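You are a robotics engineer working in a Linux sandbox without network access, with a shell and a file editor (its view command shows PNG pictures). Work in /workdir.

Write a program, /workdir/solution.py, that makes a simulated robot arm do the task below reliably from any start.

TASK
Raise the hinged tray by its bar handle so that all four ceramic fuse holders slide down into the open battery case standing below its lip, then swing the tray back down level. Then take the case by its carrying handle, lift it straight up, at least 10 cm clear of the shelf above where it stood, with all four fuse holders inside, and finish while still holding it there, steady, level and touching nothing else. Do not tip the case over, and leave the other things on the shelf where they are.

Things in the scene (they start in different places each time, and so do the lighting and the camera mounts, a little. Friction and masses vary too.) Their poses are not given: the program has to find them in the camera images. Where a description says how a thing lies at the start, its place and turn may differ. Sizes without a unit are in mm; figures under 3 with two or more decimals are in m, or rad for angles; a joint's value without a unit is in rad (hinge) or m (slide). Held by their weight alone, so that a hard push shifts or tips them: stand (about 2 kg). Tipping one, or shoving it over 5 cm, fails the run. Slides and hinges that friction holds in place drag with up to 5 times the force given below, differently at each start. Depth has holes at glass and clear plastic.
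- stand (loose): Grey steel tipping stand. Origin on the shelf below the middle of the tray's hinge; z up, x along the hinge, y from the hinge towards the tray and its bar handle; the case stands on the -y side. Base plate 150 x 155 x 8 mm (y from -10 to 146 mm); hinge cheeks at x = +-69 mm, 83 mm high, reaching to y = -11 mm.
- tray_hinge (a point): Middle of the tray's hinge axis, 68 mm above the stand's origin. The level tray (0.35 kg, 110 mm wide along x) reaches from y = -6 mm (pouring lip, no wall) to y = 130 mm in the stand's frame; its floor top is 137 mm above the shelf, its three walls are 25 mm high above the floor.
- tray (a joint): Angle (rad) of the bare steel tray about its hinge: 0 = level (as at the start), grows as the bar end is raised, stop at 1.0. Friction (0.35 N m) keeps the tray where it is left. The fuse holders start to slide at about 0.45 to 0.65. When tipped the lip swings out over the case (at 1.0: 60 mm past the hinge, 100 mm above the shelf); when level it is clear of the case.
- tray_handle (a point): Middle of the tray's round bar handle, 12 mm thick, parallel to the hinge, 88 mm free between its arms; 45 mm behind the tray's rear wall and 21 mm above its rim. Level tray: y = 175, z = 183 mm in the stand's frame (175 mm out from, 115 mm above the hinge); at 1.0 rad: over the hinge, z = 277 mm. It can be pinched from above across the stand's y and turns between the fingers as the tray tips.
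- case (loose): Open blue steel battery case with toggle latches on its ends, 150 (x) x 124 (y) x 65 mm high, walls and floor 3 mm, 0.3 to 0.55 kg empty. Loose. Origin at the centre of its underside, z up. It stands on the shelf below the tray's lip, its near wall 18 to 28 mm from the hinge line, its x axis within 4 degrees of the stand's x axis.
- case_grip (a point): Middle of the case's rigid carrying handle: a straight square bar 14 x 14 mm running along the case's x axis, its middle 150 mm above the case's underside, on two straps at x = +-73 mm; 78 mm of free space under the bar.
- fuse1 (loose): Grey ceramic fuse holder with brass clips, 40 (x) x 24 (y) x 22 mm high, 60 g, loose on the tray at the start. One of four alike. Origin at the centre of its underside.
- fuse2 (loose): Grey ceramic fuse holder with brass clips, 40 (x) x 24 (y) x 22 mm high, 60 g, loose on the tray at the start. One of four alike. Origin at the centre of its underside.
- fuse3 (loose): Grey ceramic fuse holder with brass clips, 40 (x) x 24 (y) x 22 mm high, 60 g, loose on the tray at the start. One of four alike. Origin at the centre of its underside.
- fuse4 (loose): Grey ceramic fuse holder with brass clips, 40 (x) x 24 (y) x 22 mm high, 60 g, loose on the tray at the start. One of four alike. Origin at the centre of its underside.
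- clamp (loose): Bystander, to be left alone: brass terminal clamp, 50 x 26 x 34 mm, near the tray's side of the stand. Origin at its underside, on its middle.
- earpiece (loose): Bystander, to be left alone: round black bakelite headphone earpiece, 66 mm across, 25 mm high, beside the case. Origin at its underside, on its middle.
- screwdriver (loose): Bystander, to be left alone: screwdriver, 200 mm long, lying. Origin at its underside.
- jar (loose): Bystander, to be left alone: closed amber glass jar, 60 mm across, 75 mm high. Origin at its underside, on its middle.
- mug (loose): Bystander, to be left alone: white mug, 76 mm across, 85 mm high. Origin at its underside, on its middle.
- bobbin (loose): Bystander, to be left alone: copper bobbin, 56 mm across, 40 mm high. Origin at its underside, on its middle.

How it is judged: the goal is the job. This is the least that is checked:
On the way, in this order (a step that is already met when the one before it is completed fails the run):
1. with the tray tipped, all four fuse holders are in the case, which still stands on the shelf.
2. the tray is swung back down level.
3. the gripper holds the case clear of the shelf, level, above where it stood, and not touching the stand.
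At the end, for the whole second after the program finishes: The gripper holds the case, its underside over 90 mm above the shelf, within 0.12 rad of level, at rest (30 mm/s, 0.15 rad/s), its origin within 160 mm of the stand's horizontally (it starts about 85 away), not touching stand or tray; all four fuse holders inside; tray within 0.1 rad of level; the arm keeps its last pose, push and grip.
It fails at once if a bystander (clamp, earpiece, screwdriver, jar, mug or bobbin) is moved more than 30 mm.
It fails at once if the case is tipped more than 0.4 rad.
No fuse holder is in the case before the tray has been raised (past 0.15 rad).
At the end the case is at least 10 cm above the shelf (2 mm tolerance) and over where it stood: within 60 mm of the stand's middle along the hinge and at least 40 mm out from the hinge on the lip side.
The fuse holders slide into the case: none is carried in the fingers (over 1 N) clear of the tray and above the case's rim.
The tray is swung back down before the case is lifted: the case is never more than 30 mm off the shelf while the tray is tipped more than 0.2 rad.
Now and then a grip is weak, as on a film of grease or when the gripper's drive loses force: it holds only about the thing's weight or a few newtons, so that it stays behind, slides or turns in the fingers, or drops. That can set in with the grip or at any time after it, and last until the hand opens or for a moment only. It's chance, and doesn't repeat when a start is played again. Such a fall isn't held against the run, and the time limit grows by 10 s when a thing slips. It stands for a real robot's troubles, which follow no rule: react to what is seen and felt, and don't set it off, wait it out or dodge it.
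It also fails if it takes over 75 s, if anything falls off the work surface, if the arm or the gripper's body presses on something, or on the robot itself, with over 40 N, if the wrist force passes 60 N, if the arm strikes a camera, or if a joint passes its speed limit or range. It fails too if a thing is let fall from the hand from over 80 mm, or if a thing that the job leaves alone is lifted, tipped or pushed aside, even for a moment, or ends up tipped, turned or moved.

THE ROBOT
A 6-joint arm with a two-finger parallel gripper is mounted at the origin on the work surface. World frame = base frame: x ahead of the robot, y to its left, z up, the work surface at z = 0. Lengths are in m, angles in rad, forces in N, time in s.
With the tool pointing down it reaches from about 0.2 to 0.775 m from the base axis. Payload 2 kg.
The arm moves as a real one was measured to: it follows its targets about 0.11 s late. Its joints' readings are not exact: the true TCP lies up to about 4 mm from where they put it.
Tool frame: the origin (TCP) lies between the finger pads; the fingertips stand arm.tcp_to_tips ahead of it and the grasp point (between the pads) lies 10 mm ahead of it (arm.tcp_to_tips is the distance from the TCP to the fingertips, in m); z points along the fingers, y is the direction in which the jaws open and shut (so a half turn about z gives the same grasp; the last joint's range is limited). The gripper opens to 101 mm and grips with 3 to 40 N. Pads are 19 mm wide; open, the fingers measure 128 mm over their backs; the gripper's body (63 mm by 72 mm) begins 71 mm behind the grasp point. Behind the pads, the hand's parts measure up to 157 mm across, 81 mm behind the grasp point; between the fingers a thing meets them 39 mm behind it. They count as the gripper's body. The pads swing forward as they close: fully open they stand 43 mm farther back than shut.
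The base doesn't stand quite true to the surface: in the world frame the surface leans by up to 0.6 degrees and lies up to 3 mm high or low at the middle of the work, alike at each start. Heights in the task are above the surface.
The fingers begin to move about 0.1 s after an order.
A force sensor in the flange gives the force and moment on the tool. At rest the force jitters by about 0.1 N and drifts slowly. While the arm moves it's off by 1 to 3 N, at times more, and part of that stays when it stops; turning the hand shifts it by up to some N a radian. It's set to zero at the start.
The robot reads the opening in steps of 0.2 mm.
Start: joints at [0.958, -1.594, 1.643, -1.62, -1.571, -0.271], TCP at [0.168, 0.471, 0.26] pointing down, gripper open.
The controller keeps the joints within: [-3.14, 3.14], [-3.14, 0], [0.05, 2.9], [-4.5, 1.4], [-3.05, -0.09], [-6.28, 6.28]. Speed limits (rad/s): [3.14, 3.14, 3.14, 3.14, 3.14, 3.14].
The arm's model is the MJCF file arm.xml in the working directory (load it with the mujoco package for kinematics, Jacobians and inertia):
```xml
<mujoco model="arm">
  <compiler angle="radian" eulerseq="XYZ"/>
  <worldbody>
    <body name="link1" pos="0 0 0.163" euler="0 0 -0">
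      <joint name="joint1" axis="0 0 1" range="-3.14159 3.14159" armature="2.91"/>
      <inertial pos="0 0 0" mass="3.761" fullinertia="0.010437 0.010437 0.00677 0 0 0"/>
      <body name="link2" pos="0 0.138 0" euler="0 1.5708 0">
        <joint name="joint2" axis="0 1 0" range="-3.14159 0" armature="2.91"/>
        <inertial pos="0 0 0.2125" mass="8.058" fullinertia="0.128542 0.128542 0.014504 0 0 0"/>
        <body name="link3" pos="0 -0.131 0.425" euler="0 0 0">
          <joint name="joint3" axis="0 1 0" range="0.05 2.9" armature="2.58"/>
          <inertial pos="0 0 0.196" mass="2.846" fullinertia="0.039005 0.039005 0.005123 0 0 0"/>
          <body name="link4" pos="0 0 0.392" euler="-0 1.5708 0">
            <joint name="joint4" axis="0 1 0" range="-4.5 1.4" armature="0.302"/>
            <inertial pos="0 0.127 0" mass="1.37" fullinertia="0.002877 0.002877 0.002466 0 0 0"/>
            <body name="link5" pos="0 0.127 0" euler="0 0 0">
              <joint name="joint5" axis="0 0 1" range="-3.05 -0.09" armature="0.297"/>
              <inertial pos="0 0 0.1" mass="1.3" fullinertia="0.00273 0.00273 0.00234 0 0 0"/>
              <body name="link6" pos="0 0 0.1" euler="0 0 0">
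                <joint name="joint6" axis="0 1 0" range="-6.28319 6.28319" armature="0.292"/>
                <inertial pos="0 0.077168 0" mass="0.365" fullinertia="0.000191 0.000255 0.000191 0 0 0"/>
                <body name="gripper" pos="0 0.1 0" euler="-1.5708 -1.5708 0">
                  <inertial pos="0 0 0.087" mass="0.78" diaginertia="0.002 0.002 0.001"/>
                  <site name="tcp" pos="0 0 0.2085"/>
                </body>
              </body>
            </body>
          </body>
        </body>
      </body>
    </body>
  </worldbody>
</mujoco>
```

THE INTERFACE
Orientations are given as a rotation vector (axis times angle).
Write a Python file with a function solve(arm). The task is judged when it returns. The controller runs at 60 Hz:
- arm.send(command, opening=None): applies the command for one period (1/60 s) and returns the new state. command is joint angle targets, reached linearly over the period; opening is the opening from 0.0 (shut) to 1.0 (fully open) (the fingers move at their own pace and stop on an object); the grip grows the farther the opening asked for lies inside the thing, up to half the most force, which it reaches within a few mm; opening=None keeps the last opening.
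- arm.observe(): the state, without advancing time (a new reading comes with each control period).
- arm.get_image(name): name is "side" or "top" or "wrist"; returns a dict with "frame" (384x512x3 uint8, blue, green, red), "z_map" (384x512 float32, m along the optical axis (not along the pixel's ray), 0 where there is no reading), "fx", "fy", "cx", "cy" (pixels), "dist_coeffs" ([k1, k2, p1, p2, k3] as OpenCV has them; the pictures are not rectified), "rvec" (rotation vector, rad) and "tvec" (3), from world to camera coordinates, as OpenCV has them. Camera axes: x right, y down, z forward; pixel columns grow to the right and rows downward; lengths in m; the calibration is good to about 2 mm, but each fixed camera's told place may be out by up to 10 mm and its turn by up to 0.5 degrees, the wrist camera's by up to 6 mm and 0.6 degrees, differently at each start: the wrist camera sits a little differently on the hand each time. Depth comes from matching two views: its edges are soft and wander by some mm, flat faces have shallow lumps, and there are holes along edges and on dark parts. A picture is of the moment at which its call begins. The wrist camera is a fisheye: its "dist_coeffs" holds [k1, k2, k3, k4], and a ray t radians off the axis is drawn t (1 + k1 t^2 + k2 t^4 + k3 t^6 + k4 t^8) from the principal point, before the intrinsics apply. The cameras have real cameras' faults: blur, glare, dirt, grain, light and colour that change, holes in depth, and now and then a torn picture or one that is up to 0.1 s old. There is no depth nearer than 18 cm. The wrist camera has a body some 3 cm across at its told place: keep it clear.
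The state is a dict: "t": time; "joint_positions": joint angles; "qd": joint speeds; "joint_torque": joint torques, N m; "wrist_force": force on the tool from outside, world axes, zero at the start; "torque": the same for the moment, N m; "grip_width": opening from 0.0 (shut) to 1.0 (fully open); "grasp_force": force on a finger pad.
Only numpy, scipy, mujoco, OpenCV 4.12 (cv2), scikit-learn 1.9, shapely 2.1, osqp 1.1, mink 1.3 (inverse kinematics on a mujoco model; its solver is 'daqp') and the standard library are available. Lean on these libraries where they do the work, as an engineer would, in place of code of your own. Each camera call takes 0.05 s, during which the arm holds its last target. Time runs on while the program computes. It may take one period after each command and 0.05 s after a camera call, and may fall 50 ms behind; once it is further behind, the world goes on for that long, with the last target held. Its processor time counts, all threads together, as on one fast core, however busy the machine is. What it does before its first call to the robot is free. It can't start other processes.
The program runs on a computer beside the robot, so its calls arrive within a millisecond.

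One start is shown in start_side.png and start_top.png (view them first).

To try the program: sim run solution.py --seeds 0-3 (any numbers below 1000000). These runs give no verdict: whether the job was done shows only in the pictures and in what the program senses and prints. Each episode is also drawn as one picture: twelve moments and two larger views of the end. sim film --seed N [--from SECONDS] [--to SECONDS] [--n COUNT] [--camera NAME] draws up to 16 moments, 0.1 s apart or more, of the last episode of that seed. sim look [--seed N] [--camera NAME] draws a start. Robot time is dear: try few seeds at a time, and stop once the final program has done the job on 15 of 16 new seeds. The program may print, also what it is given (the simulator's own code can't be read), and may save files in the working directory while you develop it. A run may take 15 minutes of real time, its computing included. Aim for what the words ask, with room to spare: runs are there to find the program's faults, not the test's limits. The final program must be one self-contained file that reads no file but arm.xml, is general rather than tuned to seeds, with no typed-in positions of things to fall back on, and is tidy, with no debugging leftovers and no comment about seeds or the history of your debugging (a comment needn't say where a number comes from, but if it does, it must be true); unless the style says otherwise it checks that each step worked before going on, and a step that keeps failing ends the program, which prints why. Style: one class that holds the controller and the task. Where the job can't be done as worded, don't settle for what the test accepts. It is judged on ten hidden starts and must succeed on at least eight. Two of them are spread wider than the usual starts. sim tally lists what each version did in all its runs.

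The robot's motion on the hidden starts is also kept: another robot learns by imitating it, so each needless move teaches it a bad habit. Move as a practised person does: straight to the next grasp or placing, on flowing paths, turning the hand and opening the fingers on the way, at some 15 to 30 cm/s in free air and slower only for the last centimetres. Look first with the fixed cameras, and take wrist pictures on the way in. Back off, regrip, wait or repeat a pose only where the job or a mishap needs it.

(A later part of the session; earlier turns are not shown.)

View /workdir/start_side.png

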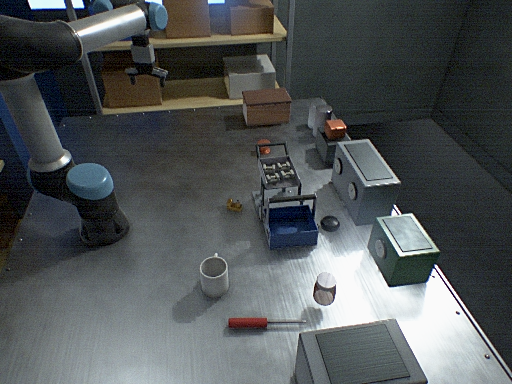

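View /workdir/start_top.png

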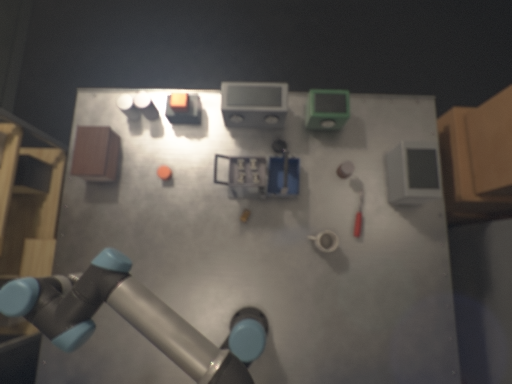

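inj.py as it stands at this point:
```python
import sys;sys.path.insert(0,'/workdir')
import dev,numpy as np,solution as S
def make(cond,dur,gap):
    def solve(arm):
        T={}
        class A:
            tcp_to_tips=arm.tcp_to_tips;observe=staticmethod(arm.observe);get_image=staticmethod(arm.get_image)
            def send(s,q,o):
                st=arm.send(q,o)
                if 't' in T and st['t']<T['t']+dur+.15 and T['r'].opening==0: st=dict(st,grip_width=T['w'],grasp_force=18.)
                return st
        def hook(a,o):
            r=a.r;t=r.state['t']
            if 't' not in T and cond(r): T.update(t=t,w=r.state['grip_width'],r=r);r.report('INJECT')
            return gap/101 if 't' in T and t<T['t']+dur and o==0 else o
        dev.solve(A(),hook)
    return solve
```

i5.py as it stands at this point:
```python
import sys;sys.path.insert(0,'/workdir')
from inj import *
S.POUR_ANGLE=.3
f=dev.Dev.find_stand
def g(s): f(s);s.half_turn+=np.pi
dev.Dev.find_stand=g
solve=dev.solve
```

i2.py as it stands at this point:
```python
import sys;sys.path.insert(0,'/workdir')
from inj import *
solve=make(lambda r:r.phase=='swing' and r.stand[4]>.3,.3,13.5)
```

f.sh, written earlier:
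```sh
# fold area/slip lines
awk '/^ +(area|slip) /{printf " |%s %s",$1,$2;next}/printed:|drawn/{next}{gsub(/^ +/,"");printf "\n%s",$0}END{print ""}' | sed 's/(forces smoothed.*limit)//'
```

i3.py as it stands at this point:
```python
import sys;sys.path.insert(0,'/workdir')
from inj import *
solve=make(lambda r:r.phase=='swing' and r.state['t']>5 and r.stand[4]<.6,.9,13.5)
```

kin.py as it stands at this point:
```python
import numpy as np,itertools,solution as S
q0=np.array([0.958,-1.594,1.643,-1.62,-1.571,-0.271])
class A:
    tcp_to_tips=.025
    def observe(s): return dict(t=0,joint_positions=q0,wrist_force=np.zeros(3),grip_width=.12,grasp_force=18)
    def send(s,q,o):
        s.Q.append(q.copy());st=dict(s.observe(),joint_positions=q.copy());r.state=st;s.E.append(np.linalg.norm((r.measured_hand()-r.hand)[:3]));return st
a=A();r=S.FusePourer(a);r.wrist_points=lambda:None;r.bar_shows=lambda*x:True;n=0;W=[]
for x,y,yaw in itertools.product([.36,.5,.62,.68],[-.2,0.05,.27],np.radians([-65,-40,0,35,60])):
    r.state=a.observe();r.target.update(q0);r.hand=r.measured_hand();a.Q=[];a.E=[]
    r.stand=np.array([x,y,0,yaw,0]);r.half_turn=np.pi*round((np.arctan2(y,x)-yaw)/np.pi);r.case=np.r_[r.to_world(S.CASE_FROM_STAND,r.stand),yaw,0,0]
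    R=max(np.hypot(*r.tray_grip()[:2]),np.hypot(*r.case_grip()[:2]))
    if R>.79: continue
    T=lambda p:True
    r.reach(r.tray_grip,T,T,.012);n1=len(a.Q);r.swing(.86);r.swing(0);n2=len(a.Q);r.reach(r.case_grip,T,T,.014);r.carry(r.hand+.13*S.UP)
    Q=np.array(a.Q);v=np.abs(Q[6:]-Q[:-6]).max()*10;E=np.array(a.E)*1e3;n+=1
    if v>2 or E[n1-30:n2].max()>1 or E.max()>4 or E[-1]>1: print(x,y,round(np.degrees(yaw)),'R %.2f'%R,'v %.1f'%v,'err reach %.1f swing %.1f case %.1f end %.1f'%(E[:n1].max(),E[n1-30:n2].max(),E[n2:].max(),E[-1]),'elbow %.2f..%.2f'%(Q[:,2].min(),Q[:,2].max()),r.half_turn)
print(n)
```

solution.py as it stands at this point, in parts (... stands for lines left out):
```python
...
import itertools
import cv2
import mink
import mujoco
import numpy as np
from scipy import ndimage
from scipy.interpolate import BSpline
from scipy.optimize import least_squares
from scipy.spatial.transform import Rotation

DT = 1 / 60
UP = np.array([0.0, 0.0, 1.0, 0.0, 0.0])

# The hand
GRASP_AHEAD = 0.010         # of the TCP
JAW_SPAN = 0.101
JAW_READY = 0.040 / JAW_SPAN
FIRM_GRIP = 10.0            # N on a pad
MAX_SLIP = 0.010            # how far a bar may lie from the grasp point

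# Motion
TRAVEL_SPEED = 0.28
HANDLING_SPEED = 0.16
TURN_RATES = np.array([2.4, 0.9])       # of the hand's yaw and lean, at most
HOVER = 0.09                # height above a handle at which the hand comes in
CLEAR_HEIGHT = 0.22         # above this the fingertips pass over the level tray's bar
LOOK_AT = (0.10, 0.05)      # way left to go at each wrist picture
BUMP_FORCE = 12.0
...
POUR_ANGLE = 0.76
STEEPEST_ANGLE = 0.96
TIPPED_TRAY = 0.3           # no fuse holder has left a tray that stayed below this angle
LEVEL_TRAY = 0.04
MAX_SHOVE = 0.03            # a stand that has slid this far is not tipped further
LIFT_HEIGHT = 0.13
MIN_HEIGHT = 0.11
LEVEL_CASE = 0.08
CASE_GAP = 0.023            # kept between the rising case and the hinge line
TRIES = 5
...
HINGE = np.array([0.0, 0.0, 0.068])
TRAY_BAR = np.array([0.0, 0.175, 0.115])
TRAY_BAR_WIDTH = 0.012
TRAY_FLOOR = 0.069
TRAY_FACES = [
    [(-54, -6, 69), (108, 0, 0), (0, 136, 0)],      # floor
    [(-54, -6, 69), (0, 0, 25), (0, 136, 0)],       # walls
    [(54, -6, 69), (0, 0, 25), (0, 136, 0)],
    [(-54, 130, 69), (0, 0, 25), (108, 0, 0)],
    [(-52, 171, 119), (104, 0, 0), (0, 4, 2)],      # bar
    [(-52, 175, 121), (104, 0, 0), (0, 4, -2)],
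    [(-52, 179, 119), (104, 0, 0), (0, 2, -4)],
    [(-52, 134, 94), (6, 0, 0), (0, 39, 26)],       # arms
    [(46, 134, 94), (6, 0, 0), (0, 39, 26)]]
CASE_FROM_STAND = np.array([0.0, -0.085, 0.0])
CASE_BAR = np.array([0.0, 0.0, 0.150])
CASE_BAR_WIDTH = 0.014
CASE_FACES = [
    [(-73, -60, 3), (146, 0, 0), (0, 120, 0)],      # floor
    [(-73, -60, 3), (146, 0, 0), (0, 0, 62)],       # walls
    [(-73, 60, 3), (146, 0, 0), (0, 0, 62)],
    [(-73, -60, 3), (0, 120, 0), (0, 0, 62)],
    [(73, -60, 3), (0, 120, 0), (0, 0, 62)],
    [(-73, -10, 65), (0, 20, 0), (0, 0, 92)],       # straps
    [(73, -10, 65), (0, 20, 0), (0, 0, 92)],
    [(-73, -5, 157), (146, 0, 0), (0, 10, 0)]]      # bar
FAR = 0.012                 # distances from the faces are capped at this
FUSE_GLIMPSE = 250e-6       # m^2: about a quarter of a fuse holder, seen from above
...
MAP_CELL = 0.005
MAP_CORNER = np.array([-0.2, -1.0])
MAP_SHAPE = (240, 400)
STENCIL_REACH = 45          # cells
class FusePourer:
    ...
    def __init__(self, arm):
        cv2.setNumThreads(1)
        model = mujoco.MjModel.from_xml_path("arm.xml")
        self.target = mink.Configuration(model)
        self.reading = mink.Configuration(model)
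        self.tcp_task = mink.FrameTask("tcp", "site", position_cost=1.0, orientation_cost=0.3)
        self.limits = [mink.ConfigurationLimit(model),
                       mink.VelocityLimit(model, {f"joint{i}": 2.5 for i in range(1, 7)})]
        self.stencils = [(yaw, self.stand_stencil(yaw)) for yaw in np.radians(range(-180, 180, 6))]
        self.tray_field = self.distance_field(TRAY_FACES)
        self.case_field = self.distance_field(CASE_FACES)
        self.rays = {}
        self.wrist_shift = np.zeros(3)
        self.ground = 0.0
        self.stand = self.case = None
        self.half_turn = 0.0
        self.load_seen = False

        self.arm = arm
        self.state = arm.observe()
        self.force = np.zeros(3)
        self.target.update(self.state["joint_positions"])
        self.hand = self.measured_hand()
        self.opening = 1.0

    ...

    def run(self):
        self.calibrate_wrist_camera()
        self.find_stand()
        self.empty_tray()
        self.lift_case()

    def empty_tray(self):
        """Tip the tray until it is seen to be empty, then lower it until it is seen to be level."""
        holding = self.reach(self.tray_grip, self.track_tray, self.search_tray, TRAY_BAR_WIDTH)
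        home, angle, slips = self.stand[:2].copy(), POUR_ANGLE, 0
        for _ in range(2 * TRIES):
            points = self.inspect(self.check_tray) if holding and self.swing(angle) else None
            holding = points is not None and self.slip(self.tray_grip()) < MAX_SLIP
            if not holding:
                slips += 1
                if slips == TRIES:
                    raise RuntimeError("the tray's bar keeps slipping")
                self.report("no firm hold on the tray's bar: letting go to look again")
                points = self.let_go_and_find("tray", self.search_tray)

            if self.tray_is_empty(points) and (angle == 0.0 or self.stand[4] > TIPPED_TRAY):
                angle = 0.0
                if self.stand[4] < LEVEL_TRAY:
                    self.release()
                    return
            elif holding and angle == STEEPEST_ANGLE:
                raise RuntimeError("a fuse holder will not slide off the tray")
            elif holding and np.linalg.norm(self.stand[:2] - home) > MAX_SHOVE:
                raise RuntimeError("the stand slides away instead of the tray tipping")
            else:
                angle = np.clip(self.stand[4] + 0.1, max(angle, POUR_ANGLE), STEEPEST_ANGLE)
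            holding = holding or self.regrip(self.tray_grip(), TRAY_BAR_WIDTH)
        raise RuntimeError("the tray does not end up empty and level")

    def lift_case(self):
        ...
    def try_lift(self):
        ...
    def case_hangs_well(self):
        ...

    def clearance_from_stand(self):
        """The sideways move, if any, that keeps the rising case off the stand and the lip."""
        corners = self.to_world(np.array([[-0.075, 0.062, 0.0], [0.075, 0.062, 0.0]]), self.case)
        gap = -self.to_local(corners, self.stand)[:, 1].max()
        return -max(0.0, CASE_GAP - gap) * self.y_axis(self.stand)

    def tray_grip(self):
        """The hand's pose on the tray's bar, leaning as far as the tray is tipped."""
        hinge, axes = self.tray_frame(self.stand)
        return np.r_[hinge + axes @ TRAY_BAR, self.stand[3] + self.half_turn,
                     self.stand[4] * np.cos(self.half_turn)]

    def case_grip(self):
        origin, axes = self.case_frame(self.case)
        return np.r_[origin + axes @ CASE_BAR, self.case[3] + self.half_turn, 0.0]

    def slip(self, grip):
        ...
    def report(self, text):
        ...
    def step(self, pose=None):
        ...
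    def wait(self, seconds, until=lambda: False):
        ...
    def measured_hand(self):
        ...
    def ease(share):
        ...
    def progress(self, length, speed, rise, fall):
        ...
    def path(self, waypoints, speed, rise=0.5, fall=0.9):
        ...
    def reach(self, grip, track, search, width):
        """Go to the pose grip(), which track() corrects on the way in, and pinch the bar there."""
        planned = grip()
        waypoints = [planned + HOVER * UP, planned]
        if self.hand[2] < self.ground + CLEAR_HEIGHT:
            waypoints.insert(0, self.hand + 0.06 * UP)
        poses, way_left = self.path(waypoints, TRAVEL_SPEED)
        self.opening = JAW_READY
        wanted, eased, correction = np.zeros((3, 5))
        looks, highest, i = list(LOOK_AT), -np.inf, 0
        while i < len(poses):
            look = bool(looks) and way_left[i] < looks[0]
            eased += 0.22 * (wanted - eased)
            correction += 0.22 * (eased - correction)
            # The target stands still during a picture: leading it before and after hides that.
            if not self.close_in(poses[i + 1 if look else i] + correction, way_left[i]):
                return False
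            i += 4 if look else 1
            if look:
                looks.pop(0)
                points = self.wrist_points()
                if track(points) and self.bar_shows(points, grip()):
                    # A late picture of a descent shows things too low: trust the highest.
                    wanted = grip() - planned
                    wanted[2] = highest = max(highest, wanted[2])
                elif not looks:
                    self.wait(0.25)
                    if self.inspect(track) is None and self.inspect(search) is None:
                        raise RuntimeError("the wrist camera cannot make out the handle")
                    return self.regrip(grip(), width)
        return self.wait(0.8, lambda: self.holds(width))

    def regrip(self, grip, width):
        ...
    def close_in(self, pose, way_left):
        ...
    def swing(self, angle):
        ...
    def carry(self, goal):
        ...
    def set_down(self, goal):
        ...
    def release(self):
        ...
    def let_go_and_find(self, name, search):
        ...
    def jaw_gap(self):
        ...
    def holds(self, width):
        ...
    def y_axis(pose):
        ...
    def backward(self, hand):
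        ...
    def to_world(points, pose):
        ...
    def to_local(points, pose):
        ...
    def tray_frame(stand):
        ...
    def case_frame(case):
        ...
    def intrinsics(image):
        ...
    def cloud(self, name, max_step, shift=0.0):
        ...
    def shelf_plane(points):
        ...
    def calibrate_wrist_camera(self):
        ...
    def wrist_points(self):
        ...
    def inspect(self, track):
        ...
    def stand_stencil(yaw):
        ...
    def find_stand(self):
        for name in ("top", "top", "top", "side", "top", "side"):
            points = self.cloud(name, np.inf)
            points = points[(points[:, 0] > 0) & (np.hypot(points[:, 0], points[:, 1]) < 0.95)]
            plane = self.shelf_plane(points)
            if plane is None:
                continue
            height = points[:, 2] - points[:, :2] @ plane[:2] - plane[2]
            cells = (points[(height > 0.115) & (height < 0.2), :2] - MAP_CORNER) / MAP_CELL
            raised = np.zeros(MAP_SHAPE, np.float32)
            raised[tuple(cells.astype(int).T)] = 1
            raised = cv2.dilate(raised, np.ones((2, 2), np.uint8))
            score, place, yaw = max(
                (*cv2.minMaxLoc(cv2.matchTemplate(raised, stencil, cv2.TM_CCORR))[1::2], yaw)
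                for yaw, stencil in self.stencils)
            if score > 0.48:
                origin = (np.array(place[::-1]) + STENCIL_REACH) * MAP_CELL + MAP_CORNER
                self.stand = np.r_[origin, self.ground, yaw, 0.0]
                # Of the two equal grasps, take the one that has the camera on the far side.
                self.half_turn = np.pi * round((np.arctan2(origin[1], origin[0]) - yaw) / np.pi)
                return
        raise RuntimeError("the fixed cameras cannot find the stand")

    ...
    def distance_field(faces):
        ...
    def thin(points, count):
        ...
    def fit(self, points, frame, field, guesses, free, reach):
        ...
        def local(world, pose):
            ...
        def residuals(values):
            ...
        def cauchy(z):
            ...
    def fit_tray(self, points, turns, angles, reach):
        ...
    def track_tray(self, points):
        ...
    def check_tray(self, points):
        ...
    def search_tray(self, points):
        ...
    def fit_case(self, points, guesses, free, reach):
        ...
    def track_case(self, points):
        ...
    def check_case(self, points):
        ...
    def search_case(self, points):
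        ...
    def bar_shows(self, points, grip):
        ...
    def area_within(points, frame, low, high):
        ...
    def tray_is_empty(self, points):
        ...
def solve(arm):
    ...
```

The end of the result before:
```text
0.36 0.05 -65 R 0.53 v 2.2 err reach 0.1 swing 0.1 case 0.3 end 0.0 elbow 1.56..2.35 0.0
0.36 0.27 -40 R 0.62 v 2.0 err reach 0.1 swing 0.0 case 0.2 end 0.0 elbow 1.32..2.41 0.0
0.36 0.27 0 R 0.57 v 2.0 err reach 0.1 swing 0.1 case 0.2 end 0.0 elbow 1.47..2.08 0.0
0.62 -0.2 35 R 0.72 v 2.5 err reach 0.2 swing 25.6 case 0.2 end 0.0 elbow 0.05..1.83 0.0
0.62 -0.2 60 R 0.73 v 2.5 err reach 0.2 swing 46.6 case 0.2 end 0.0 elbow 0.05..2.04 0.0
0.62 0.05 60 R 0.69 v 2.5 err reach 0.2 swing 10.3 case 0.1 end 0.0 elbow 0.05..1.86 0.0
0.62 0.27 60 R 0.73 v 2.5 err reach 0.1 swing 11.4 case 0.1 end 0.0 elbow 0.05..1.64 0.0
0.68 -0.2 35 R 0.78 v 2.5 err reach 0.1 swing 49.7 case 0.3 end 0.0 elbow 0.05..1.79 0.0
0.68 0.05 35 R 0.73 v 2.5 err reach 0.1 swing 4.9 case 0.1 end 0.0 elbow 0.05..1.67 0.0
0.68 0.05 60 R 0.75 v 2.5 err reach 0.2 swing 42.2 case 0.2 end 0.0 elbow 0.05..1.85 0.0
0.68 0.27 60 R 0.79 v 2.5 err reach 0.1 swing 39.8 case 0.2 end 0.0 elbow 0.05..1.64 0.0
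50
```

```bash
cd /workdir; python - <<'E'
s=open('solution.py').read()
def sub(a,b):
    global s
    assert s.count(a)==1,a
    s=s.replace(a,b)
sub("JAW_SPAN = 0.101\n","WRIST_BEHIND = 0.3185       # the grasp point\nWRIST_REACH = 0.77          # from the base axis, with the elbow still bent\nJAW_SPAN = 0.101\n")
sub("GRASP_AHEAD = 0.010         # of the TCP","GRASP_AHEAD = 0.010         # from the TCP to the grasp point")
sub("WRIST_BEHIND = 0.3185       # the grasp point","WRIST_BEHIND = 0.3185       # from the grasp point to the wrist's axis")
sub("        self.half_turn = 0.0\n","        self.half_turn = self.lean_back = 0.0\n")
sub("        self.find_stand()\n","        self.find_stand()\n        self.choose_grip()\n")
sub('''                # Of the two equal grasps, take the one that has the camera on the far side.
                self.half_turn = np.pi * round((np.arctan2(origin[1], origin[0]) - yaw) / np.pi)
''','')
sub('''    def empty_tray(self):''','''    def choose_grip(self):
        """Have the camera on the far side, and lean back if the wrist would run out of reach."""
        x, y, _, yaw, _ = self.stand
        self.half_turn = np.pi * round((np.arctan2(y, x) - yaw) / np.pi)
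        for self.lean_back in np.linspace(0.0, 0.5, 6):
            tipped = self.tray_grip(np.append(self.stand[:4], POUR_ANGLE + 0.1))
            if np.linalg.norm((tipped + WRIST_BEHIND * self.backward(tipped))[:2]) < WRIST_REACH:
                break

    def empty_tray(self):''')
sub('''    def tray_grip(self):
        """The hand's pose on the tray's bar, leaning as far as the tray is tipped."""
        hinge, axes = self.tray_frame(self.stand)
        return np.r_[hinge + axes @ TRAY_BAR, self.stand[3] + self.half_turn,
                     self.stand[4] * np.cos(self.half_turn)]''','''    def tray_grip(self, stand=None):
        """The hand's pose on the tray's bar. It leans along with the tray."""
        stand = self.stand if stand is None else stand
        hinge, axes = self.tray_frame(stand)
        return np.r_[hinge + axes @ TRAY_BAR, stand[3] + self.half_turn,
                     (stand[4] - self.lean_back) * np.cos(self.half_turn)]''')
sub("[planned + HOVER * UP, planned]","[planned + HOVER * self.backward(planned), planned]")
sub("self.hand + 0.06 * UP)","self.hand + 0.06 * self.backward(self.hand))")
sub('''        for self.lean_back in np.linspace(0.0, 0.5, 6):
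''','''        for lean_back in np.linspace(0.0, 0.5, 6):
            self.lean_back = lean_back
''')
open('solution.py','w').write(s)
E
sed -i 's/r.half_turn=np.pi\*round((np.arctan2(y,x)-yaw)\/np.pi)/r.choose_grip()/; s/,r.half_turn)$/,r.lean_back)/; s/if v>2 or/if r.lean_back or v>2 or/' kin.py; OMP_NUM_THREADS=1 python kin.py
mk(){ printf "import sys;sys.path.insert(0,'/workdir')\nfrom inj import *\n$2\n" > $1.py; }
mk i5 "f=dev.Dev.choose_grip\ndef g(s): f(s);s.lean_back=.4\ndev.Dev.choose_grip=g\nsolve=dev.solve"
mk i2 "solve=make(lambda r:r.phase=='swing' and r.stand[4]>.25,.7,14)"
mk i3 "solve=make(lambda r:r.phase=='swing' and r.stand[4]>.7 and r.force[2]>0,1.5,16)"
rm data/r_*; sim run i5.py --seeds 15 | sh f.sh;  sim run i2.py --seeds 16 | sh f.sh; sim run i3.py --seeds 17 | sh f.sh
```

```text
0.36 0.05 -65 R 0.53 v 2.2 err reach 0.1 swing 0.1 case 0.3 end 0.0 elbow 1.56..2.35 0.0
0.36 0.27 -40 R 0.62 v 2.0 err reach 0.1 swing 0.0 case 0.2 end 0.0 elbow 1.32..2.41 0.0
0.36 0.27 0 R 0.57 v 2.0 err reach 0.1 swing 0.1 case 0.2 end 0.0 elbow 1.47..2.08 0.0
0.62 -0.2 35 R 0.72 v 1.7 err reach 0.2 swing 0.1 case 0.1 end 0.0 elbow 0.42..1.94 0.30000000000000004
0.62 -0.2 60 R 0.73 v 1.9 err reach 0.2 swing 0.1 case 0.2 end 0.0 elbow 0.45..2.21 0.4
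0.62 0.05 60 R 0.69 v 1.6 err reach 0.2 swing 0.1 case 0.1 end 0.0 elbow 0.45..1.96 0.2
0.62 0.27 60 R 0.73 v 1.4 err reach 0.2 swing 0.0 case 0.1 end 0.0 elbow 0.48..1.69 0.30000000000000004
0.68 -0.2 0 R 0.74 v 0.9 err reach 0.1 swing 0.0 case 0.1 end 0.0 elbow 0.63..1.73 0.30000000000000004
0.68 -0.2 35 R 0.78 v 1.8 err reach 0.2 swing 0.1 case 0.2 end 0.0 elbow 0.36..1.93 0.5
0.68 0.05 35 R 0.73 v 1.2 err reach 0.1 swing 0.0 case 0.1 end 0.0 elbow 0.54..1.67 0.30000000000000004
0.68 0.05 60 R 0.75 v 1.6 err reach 0.2 swing 0.1 case 0.2 end 0.0 elbow 0.56..2.04 0.5
0.68 0.27 35 R 0.76 v 0.8 err reach 0.1 swing 0.0 case 0.1 end 0.0 elbow 0.59..1.64 0.4
0.68 0.27 60 R 0.79 v 1.7 err reach 0.2 swing 0.1 case 0.2 end 0.0 elbow 0.27..1.67 0.5
50

seed 15: ran (12.12 s)
peaks : {'wrist_N': 14.17, 'joint_speed': 0.28}
1.9 s:   tray [ 0.584  0.033  0.009 -0.018 -0.005] d [ -1   3   0 -18  -5] q 0.83 122ms
2.1 s:   tray [ 0.586  0.033  0.009 -0.014 -0.008] d [ 1  0  0  4 -3] q 0.80 83ms
2.9 s: reach -> True Fmax 19.6 F [-1.7 -4.9  8.6] w 10.7 g 18.8
4.8 s: swing -> True Fmax 12.9 F [ 0.1  1.8 -3.8] w 10.5 g 17.6
4.8 s:   tray [ 0.586  0.03   0.008 -0.004  0.738] d [  0  -3  -1  10 -22] q 0.91 112ms |slip 1.6 |area 0
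6.5 s: swing -> True Fmax 14.3 F [1.1 5.3 8. ] w 10.5 g 19.1
6.5 s:   tray [0.586 0.032 0.008 0.009 0.009] d [ 0  2  0 13  9] q 0.92 64ms |slip 1.3 |area 0
8.0 s:   case [ 0.587 -0.062  0.009 -0.013  0.     0.   ] d [  0 -10   0 -22   0   0] q 0.88 64ms |area 1936
8.2 s:   case [ 0.587 -0.063  0.009 -0.02   0.     0.   ] d [ 1 -1  0 -7  0  0] q 0.92 68ms |area 2224
8.9 s: reach -> True Fmax 10.1 F [ 0.2 -3.6  2.5] w 13.1 g 17.8
10.3 s: carry -> True Fmax 8.3 F [ 0.2 -1.7 -5. ] w 13.1 g 17.9
10.5 s:   case [ 0.587 -0.06   0.138 -0.018  0.005  0.   ] d [ 0  3 -1  2  5  0] q 0.94 96ms |area 2384 |slip 0.2
10.8 s:   case [ 0.587 -0.06   0.138 -0.021  0.009  0.003] d [ 0  1  0 -3  4  2] q 0.92 60ms |area 2400 |slip 0.1
10.8 s: case_hangs_well -> True Fmax 6.9 F [ 0.5 -1.5 -6.5] w 13.1 g 17.9
10.8 s: DONE
1 run

seed 16: ran (12.05 s)
peaks : {'wrist_N': 14.97, 'joint_speed': 0.28}
1.9 s:   tray [ 0.516 -0.033  0.006 -0.018 -0.001] d [  6   7   1 -18  -1] q 0.86 56ms
2.1 s:   tray [ 0.516 -0.033  0.006 -0.021 -0.   ] d [ 0  0  0 -3  1] q 0.83 111ms
2.9 s: reach -> True Fmax 7.9 F [-3.2  1.   1.3] w 10.7 g 17.9
3.5 s: INJECT
4.7 s: swing -> True Fmax 23.2 F [-4.3  7.2  6.6] w 10.5 g 18.5
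4.7 s:   tray [ 0.516 -0.035  0.004 -0.017  0.73 ] d [  0  -2   0   5 -30] q 0.94 120ms |slip 5.4 |area 0
6.5 s: swing -> True Fmax 17.4 F [-5.   4.7 13.3] w 10.5 g 19.9
6.5 s:   tray [ 0.517 -0.034  0.005 -0.001 -0.001] d [ 1  0  0 16 -1] q 0.95 84ms |slip 5.3 |area 0
7.9 s:   case [ 0.516 -0.123  0.006  0.026  0.     0.   ] d [-1 -4  0 26  0  0] q 0.90 84ms |area 0
8.1 s:   case [ 0.516 -0.123  0.006  0.019  0.     0.   ] d [ 0  0  0 -6  0  0] q 0.89 84ms |area 1280
8.9 s: reach -> True Fmax 7.6 F [-2.5 -0.4  1.9] w 13.3 g 17.9
10.2 s: carry -> True Fmax 8.6 F [-3.   1.3 -6.1] w 13.3 g 17.8
10.4 s:   case [ 0.516 -0.12   0.135  0.017  0.008  0.004] d [-1  3 -1 -3  8  4] q 0.94 92ms |area 1120 |slip 0.2
10.7 s:   case [ 0.516 -0.12   0.135  0.021  0.015  0.005] d [0 0 0 5 7 0] q 0.93 52ms |area 1008 |slip 0.3
10.8 s: case_hangs_well -> True Fmax 7.3 F [-2.8  1.6 -6.2] w 13.3 g 17.8
10.8 s: DONE
1 run

seed 17: ran (12.72 s)
peaks : {'wrist_N': 26.14, 'joint_speed': 0.25}
2.6 s:   tray [ 0.579 -0.141  0.008 -0.473  0.002] d [14 -6  0 51  2] q 0.86 100ms
2.8 s:   tray [ 0.579 -0.141  0.009 -0.478 -0.001] d [ 0  0  0 -5 -3] q 0.86 68ms
3.5 s: reach -> True Fmax 10.0 F [2.9 0.2 3.1] w 10.7 g 18.5
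5.4 s: swing -> True Fmax 17.9 F [  2.   -1.3 -17.4] w 10.5 g 18.2
5.4 s:   tray [ 0.575 -0.147  0.007 -0.49   0.723] d [ -4  -6   0 -12 -37] q 0.96 120ms |slip 2.6 |area 0
7.2 s: swing -> True Fmax 28.1 F [ 1.5  2.8 13.3] w 10.5 g 21.0
7.2 s:   tray [ 0.577 -0.147  0.008 -0.476  0.   ] d [ 2  0  0 14  0] q 0.96 76ms |slip 2.4 |area 0
8.6 s:   case [ 0.534 -0.217  0.008 -0.456  0.     0.   ] d [-4  5  0 20  0  0] q 0.92 92ms |area 576
8.8 s:   case [ 0.535 -0.218  0.008 -0.457  0.     0.   ] d [ 1  0  0 -2  0  0] q 0.88 56ms |area 1536
9.5 s: reach -> True Fmax 6.3 F [ 1.4 -2.5  1.2] w 13.3 g 17.9
10.9 s: carry -> True Fmax 9.0 F [ 1.8 -2.1 -6.2] w 13.1 g 18.0
11.1 s:   case [ 0.534 -0.219  0.137 -0.456  0.008  0.004] d [ 0  2 -1  2  8  4] q 0.92 60ms |area 1312 |slip 0.4
11.3 s:   case [ 0.534 -0.219  0.137 -0.452  0.01   0.005] d [0 0 0 3 2 1] q 0.93 84ms |area 1376 |slip 0.5
11.4 s: case_hangs_well -> True Fmax 7.4 F [ 2.3 -1.4 -6.5] w 13.1 g 17.9
11.4 s: DONE
1 run
```

```bash
cd /workdir; cat >> inj.py <<'E'
def weak(*conds):
    def solve(arm):
        todo=list(conds);T={'t':-9}
        class A:
            tcp_to_tips=arm.tcp_to_tips;observe=staticmethod(arm.observe);get_image=staticmethod(arm.get_image)
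            def send(s,q,o):
                st=arm.send(q,o)
                return dict(st,grasp_force=3.) if st['t']<T['t']+.1 else st
        def hook(a,o):
            if todo and todo[0](a.r): todo.pop(0);T['t']=a.r.state['t'];a.r.report('INJECT')
            return o
        dev.solve(A(),hook)
    return solve
E
mk(){ printf "import sys;sys.path.insert(0,'/workdir')\nfrom inj import *\n$2\n" > $1.py; }
mk i2 "solve=weak(lambda r:r.phase=='swing' and r.stand[4]>.3, lambda r:r.phase=='swing' and r.stand[4]>.755,lambda r:r.phase=='swing' and r.stand[4]<.4,lambda r:r.phase=='carry' and r.hand[2]>.24)"
rm data/r_*; sim run i2.py --seeds 18-19 | sh f.sh; cp $(ls -t pics/*_18.png|head -1) b.png
```

View /workdir/b.png

```text

seed 18: ran (12.39 s, 0.14 s of it while the program computed)
peaks : {'wrist_N': 11.25, 'joint_speed': 0.32}
2.0 s:   tray [ 0.489  0.023  0.005 -0.481  0.002] d [-6 -7  1 43  2] q 0.87 96ms
2.2 s:   tray [ 0.489  0.024  0.005 -0.485  0.003] d [ 0  1  0 -4  2] q 0.83 84ms
3.0 s: reach -> True Fmax 13.0 F [3.8 1.5 2.3] w 10.7 g 18.5
3.6 s: INJECT
3.6 s: swing -> False Fmax 9.5 F [ 4.2  3.2 -5.6] w 10.7 g 3.0
3.6 s: no firm hold on the tray's bar: letting go to look again
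4.7 s:   tray [ 0.488  0.022  0.005 -0.485  0.301] d [  -1   -2    0   -1 -199] q 0.94 756ms
4.7 s: let_go_and_find -> 8465 Fmax 8.2 F [3.2 1.2 0.3] w 40.1 g 0.0 |area 0
5.7 s: regrip -> True Fmax 12.5 F [3.5 2.1 3.1] w 10.7 g 18.7
6.8 s: swing -> True Fmax 11.5 F [ 0.3  0.5 10.4] w 10.7 g 19.3
6.8 s:   tray [ 0.488  0.022  0.005 -0.48   0.   ] d [0 0 0 5 0] q 0.95 124ms |slip 0.2 |area 0
8.3 s:   case [ 0.455 -0.06   0.005 -0.464  0.     0.   ] d [ 6 -7  0 16  0  0] q 0.93 48ms |area 1888
8.5 s:   case [ 0.456 -0.061  0.005 -0.464  0.     0.   ] d [1 0 0 0 0 0] q 0.89 104ms |area 2000
9.2 s: reach -> True Fmax 8.0 F [ 3.  -1.8  0.7] w 13.3 g 17.8
10.6 s: carry -> True Fmax 7.8 F [ 3.   0.9 -5.2] w 13.3 g 17.8
10.8 s:   case [ 0.456 -0.06   0.134 -0.463  0.002  0.003] d [0 1 0 2 2 3] q 0.93 72ms |area 2032 |slip 0.4
11.0 s:   case [ 0.456 -0.059  0.134 -0.467  0.008  0.003] d [ 0  0  0 -4  6  0] q 0.93 88ms |area 2048 |slip 0.6
11.1 s: case_hangs_well -> True Fmax 7.0 F [ 3.   1.1 -5.8] w 13.3 g 17.8
11.1 s: DONE
seed 19: ran (12.36 s, 0.12 s of it while the program computed)
peaks : {'wrist_N': 7.59, 'joint_speed': 0.35}
2.0 s:   tray [ 0.527  0.096  0.004 -0.484  0.001] d [ -8 -14   0  39   1] q 0.87 136ms
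2.2 s:   tray [ 0.527  0.097  0.004 -0.489 -0.001] d [ 0  0  0 -4 -2] q 0.83 84ms
3.0 s: reach -> True Fmax 11.0 F [1.5 1.1 1.3] w 10.7 g 18.4
3.6 s: INJECT
3.6 s: swing -> False Fmax 9.7 F [ 3.1  3.5 -5.6] w 10.7 g 3.0
3.6 s: no firm hold on the tray's bar: letting go to look again
4.7 s:   tray [ 0.527  0.096  0.003 -0.488  0.302] d [  -1   -1   -1    1 -198] q 0.95 758ms
4.7 s: let_go_and_find -> 8938 Fmax 8.0 F [ 0.8 -0.2 -1. ] w 40.1 g 0.0 |area 0
5.7 s: regrip -> True Fmax 10.3 F [1.2 1.  1.2] w 10.7 g 18.6
6.8 s: swing -> True Fmax 6.9 F [-1.5 -0.5  5.7] w 10.7 g 19.0
6.8 s:   tray [ 0.527  0.096  0.004 -0.481  0.002] d [1 0 0 7 2] q 0.94 152ms |slip 0.2 |area 16
8.2 s:   case [ 0.483  0.022  0.003 -0.48   0.     0.   ] d [-5  2  0  1  0  0] q 0.92 56ms |area 2336
8.5 s:   case [ 0.484  0.021  0.003 -0.482  0.     0.   ] d [ 1 -1  0 -2  0  0] q 0.93 56ms |area 1856
9.2 s: reach -> True Fmax 9.2 F [-0.1 -2.4  0.2] w 13.3 g 17.7
10.5 s: carry -> True Fmax 8.2 F [ 0.7 -0.3 -5.8] w 13.3 g 17.8
10.7 s:   case [ 0.484  0.022  0.133 -0.485  0.003  0.002] d [ 0  0 -1 -3  3  2] q 0.95 103ms |area 1904 |slip 0.0
11.0 s:   case [ 0.484  0.022  0.133 -0.484  0.002  0.004] d [ 0  0  0  2 -1  2] q 0.93 48ms |area 1904 |slip 0.1
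11.1 s: case_hangs_well -> True Fmax 7.0 F [ 0.6 -0.1 -6.8] w 13.3 g 17.7
11.1 s: DONE
2 run
```

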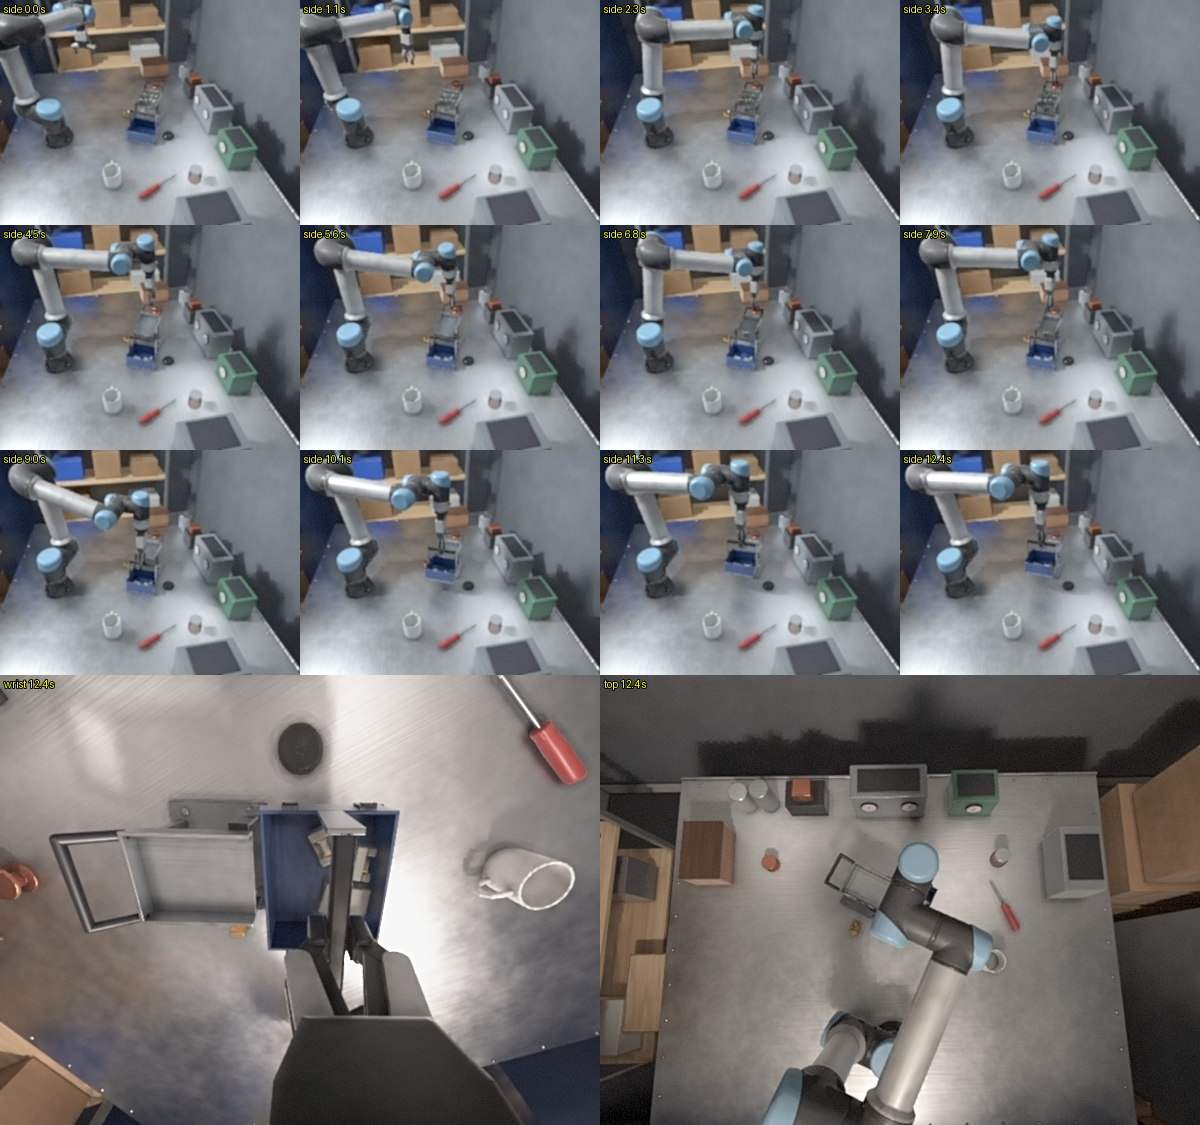

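```bash
cd /workdir; sed -i 's/^TIPPED_TRAY = .*/TIPPED_TRAY = 0.6           # the pour counts once the tray is seen empty above this angle/' solution.py; rm data/r_*; sim run i2.py --seeds 18 | sh f.sh; cp $(ls -t pics/*_18.png|head -1) b.png
```

View /workdir/b.png

```text

seed 18: ran (26.66 s, 0.53 s of it while the program computed)
peaks : {'wrist_N': 15.24, 'joint_speed': 0.32}
2.0 s:   tray [ 0.489  0.023  0.005 -0.481  0.002] d [-6 -7  1 43  2] q 0.87 96ms
2.2 s:   tray [ 0.489  0.024  0.005 -0.485  0.003] d [ 0  1  0 -4  2] q 0.83 52ms
3.0 s: reach -> True Fmax 13.0 F [3.8 1.5 2.3] w 10.7 g 18.5
3.6 s: INJECT
3.6 s: swing -> False Fmax 9.5 F [ 4.2  3.2 -5.6] w 10.7 g 3.0
3.6 s: no firm hold on the tray's bar: letting go to look again
4.7 s:   tray [ 0.488  0.022  0.005 -0.485  0.301] d [  -1   -2    0   -1 -199] q 0.94 792ms
4.7 s: let_go_and_find -> 8465 Fmax 8.2 F [3.2 1.2 0.3] w 40.1 g 0.0 |area 0
5.7 s: regrip -> True Fmax 12.6 F [3.3 2.1 3.1] w 10.7 g 18.7
6.8 s: INJECT
6.8 s: swing -> False Fmax 13.4 F [  3.6   2.3 -11.4] w 10.7 g 3.0
6.8 s: no firm hold on the tray's bar: letting go to look again
7.8 s:   tray [ 0.484  0.017  0.003 -0.492  0.729] d [ -4  -5   0  -7 229] q 0.96 672ms
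7.8 s: let_go_and_find -> 6914 Fmax 14.5 F [3.4 0.9 2.2] w 40.1 g 0.0 |area 0
8.9 s: regrip -> True Fmax 13.9 F [2.5 1.4 5.9] w 10.7 g 18.5
9.5 s: INJECT
9.6 s: swing -> False Fmax 12.7 F [ 2.2  0.8 10.9] w 10.7 g 3.0
9.6 s: no firm hold on the tray's bar: letting go to look again
10.6 s:   tray [ 0.484  0.017  0.004 -0.497  0.398] d [   0    0    0   -4 -102] q 0.94 684ms
10.6 s: let_go_and_find -> 8146 Fmax 12.5 F [3.2 1.7 0.6] w 40.1 g 0.0 |area 0
11.6 s: regrip -> True Fmax 14.7 F [3.  2.8 4.5] w 10.7 g 18.6
12.9 s: swing -> True Fmax 11.4 F [ 1.3  1.8 10.3] w 10.7 g 19.2
12.9 s:   tray [ 0.484  0.017  0.005 -0.488  0.001] d [1 0 0 9 1] q 0.96 136ms |slip 0.2 |area 0
14.3 s:   case [ 0.454 -0.06   0.005 -0.464  0.     0.   ] d [10 -3  0 24  0  0] q 0.91 96ms |area 1776
14.5 s:   case [ 0.456 -0.061  0.005 -0.466  0.     0.   ] d [ 1  0  0 -3  0  0] q 0.88 88ms |area 2224
15.2 s: reach -> True Fmax 7.1 F [ 2.4 -1.3  0.8] w 13.3 g 17.9
15.7 s: carry -> False Fmax 5.3 F [ 3.5  0.9 -2.7] w 10.1 g 0.0
15.8 s: set_down -> None Fmax 5.2 F [ 3.8  0.2 -0.1] w 0.0 g 0.0
15.8 s: no firm hold on the case: letting go to look again
16.4 s:   case [ 0.456 -0.061  0.005 -0.472  0.     0.   ] d [ 0  0  1 -5  0  0] q 0.92 328ms |area 2080
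16.4 s: let_go_and_find -> 8762 Fmax 3.5 F [3.1 0.7 0.1] w 40.1 g 0.0
17.3 s: regrip -> True Fmax 6.6 F [ 3.1 -0.7  1.1] w 13.3 g 18.0
18.0 s: INJECT
18.1 s: carry -> False Fmax 8.3 F [ 3.5  0.  -5.9] w 13.3 g 3.0
19.4 s: set_down -> None Fmax 7.2 F [ 3.2  0.2 -2.6] w 13.3 g 18.8
19.4 s: no firm hold on the case: letting go to look again
20.4 s:   case [ 0.456 -0.06   0.005 -0.473  0.     0.   ] d [ 0  0  1 -1  0  0] q 0.90 263ms |area 2000
20.4 s: let_go_and_find -> 8675 Fmax 4.5 F [ 3.3  0.1 -0.3] w 40.1 g 0.0
21.3 s: regrip -> True Fmax 6.2 F [ 2.7 -0.9  1. ] w 13.3 g 18.0
21.8 s: carry -> False Fmax 4.5 F [ 3.1  0.7 -1.7] w 9.5 g 0.0
21.9 s: set_down -> None Fmax 5.6 F [3.3 0.  0.1] w 0.0 g 0.0
21.9 s: no firm hold on the case: letting go to look again
22.4 s:   case [ 0.456 -0.061  0.005 -0.476  0.     0.   ] d [ 0  0  1 -2  0  0] q 0.88 372ms |area 1952
22.4 s: let_go_and_find -> 8591 Fmax 3.4 F [ 3.   0.3 -0.5] w 40.1 g 0.0
23.4 s: regrip -> True Fmax 6.8 F [ 2.3 -1.   0.5] w 13.3 g 17.9
24.8 s: carry -> True Fmax 9.3 F [ 3.2 -0.1 -4.7] w 13.3 g 17.8
25.0 s:   case [ 0.454 -0.063  0.134 -0.479  0.004  0.001] d [ 0  1  0 -3  4  1] q 0.93 60ms |area 1936 |slip 0.7
25.2 s:   case [ 0.454 -0.063  0.134 -0.476  0.003  0.004] d [-1  0  0  3 -1  3] q 0.92 48ms |area 1824 |slip 0.6
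25.3 s: case_hangs_well -> True Fmax 6.7 F [ 4.   0.4 -5. ] w 13.3 g 17.8
25.3 s: DONE
1 run
```

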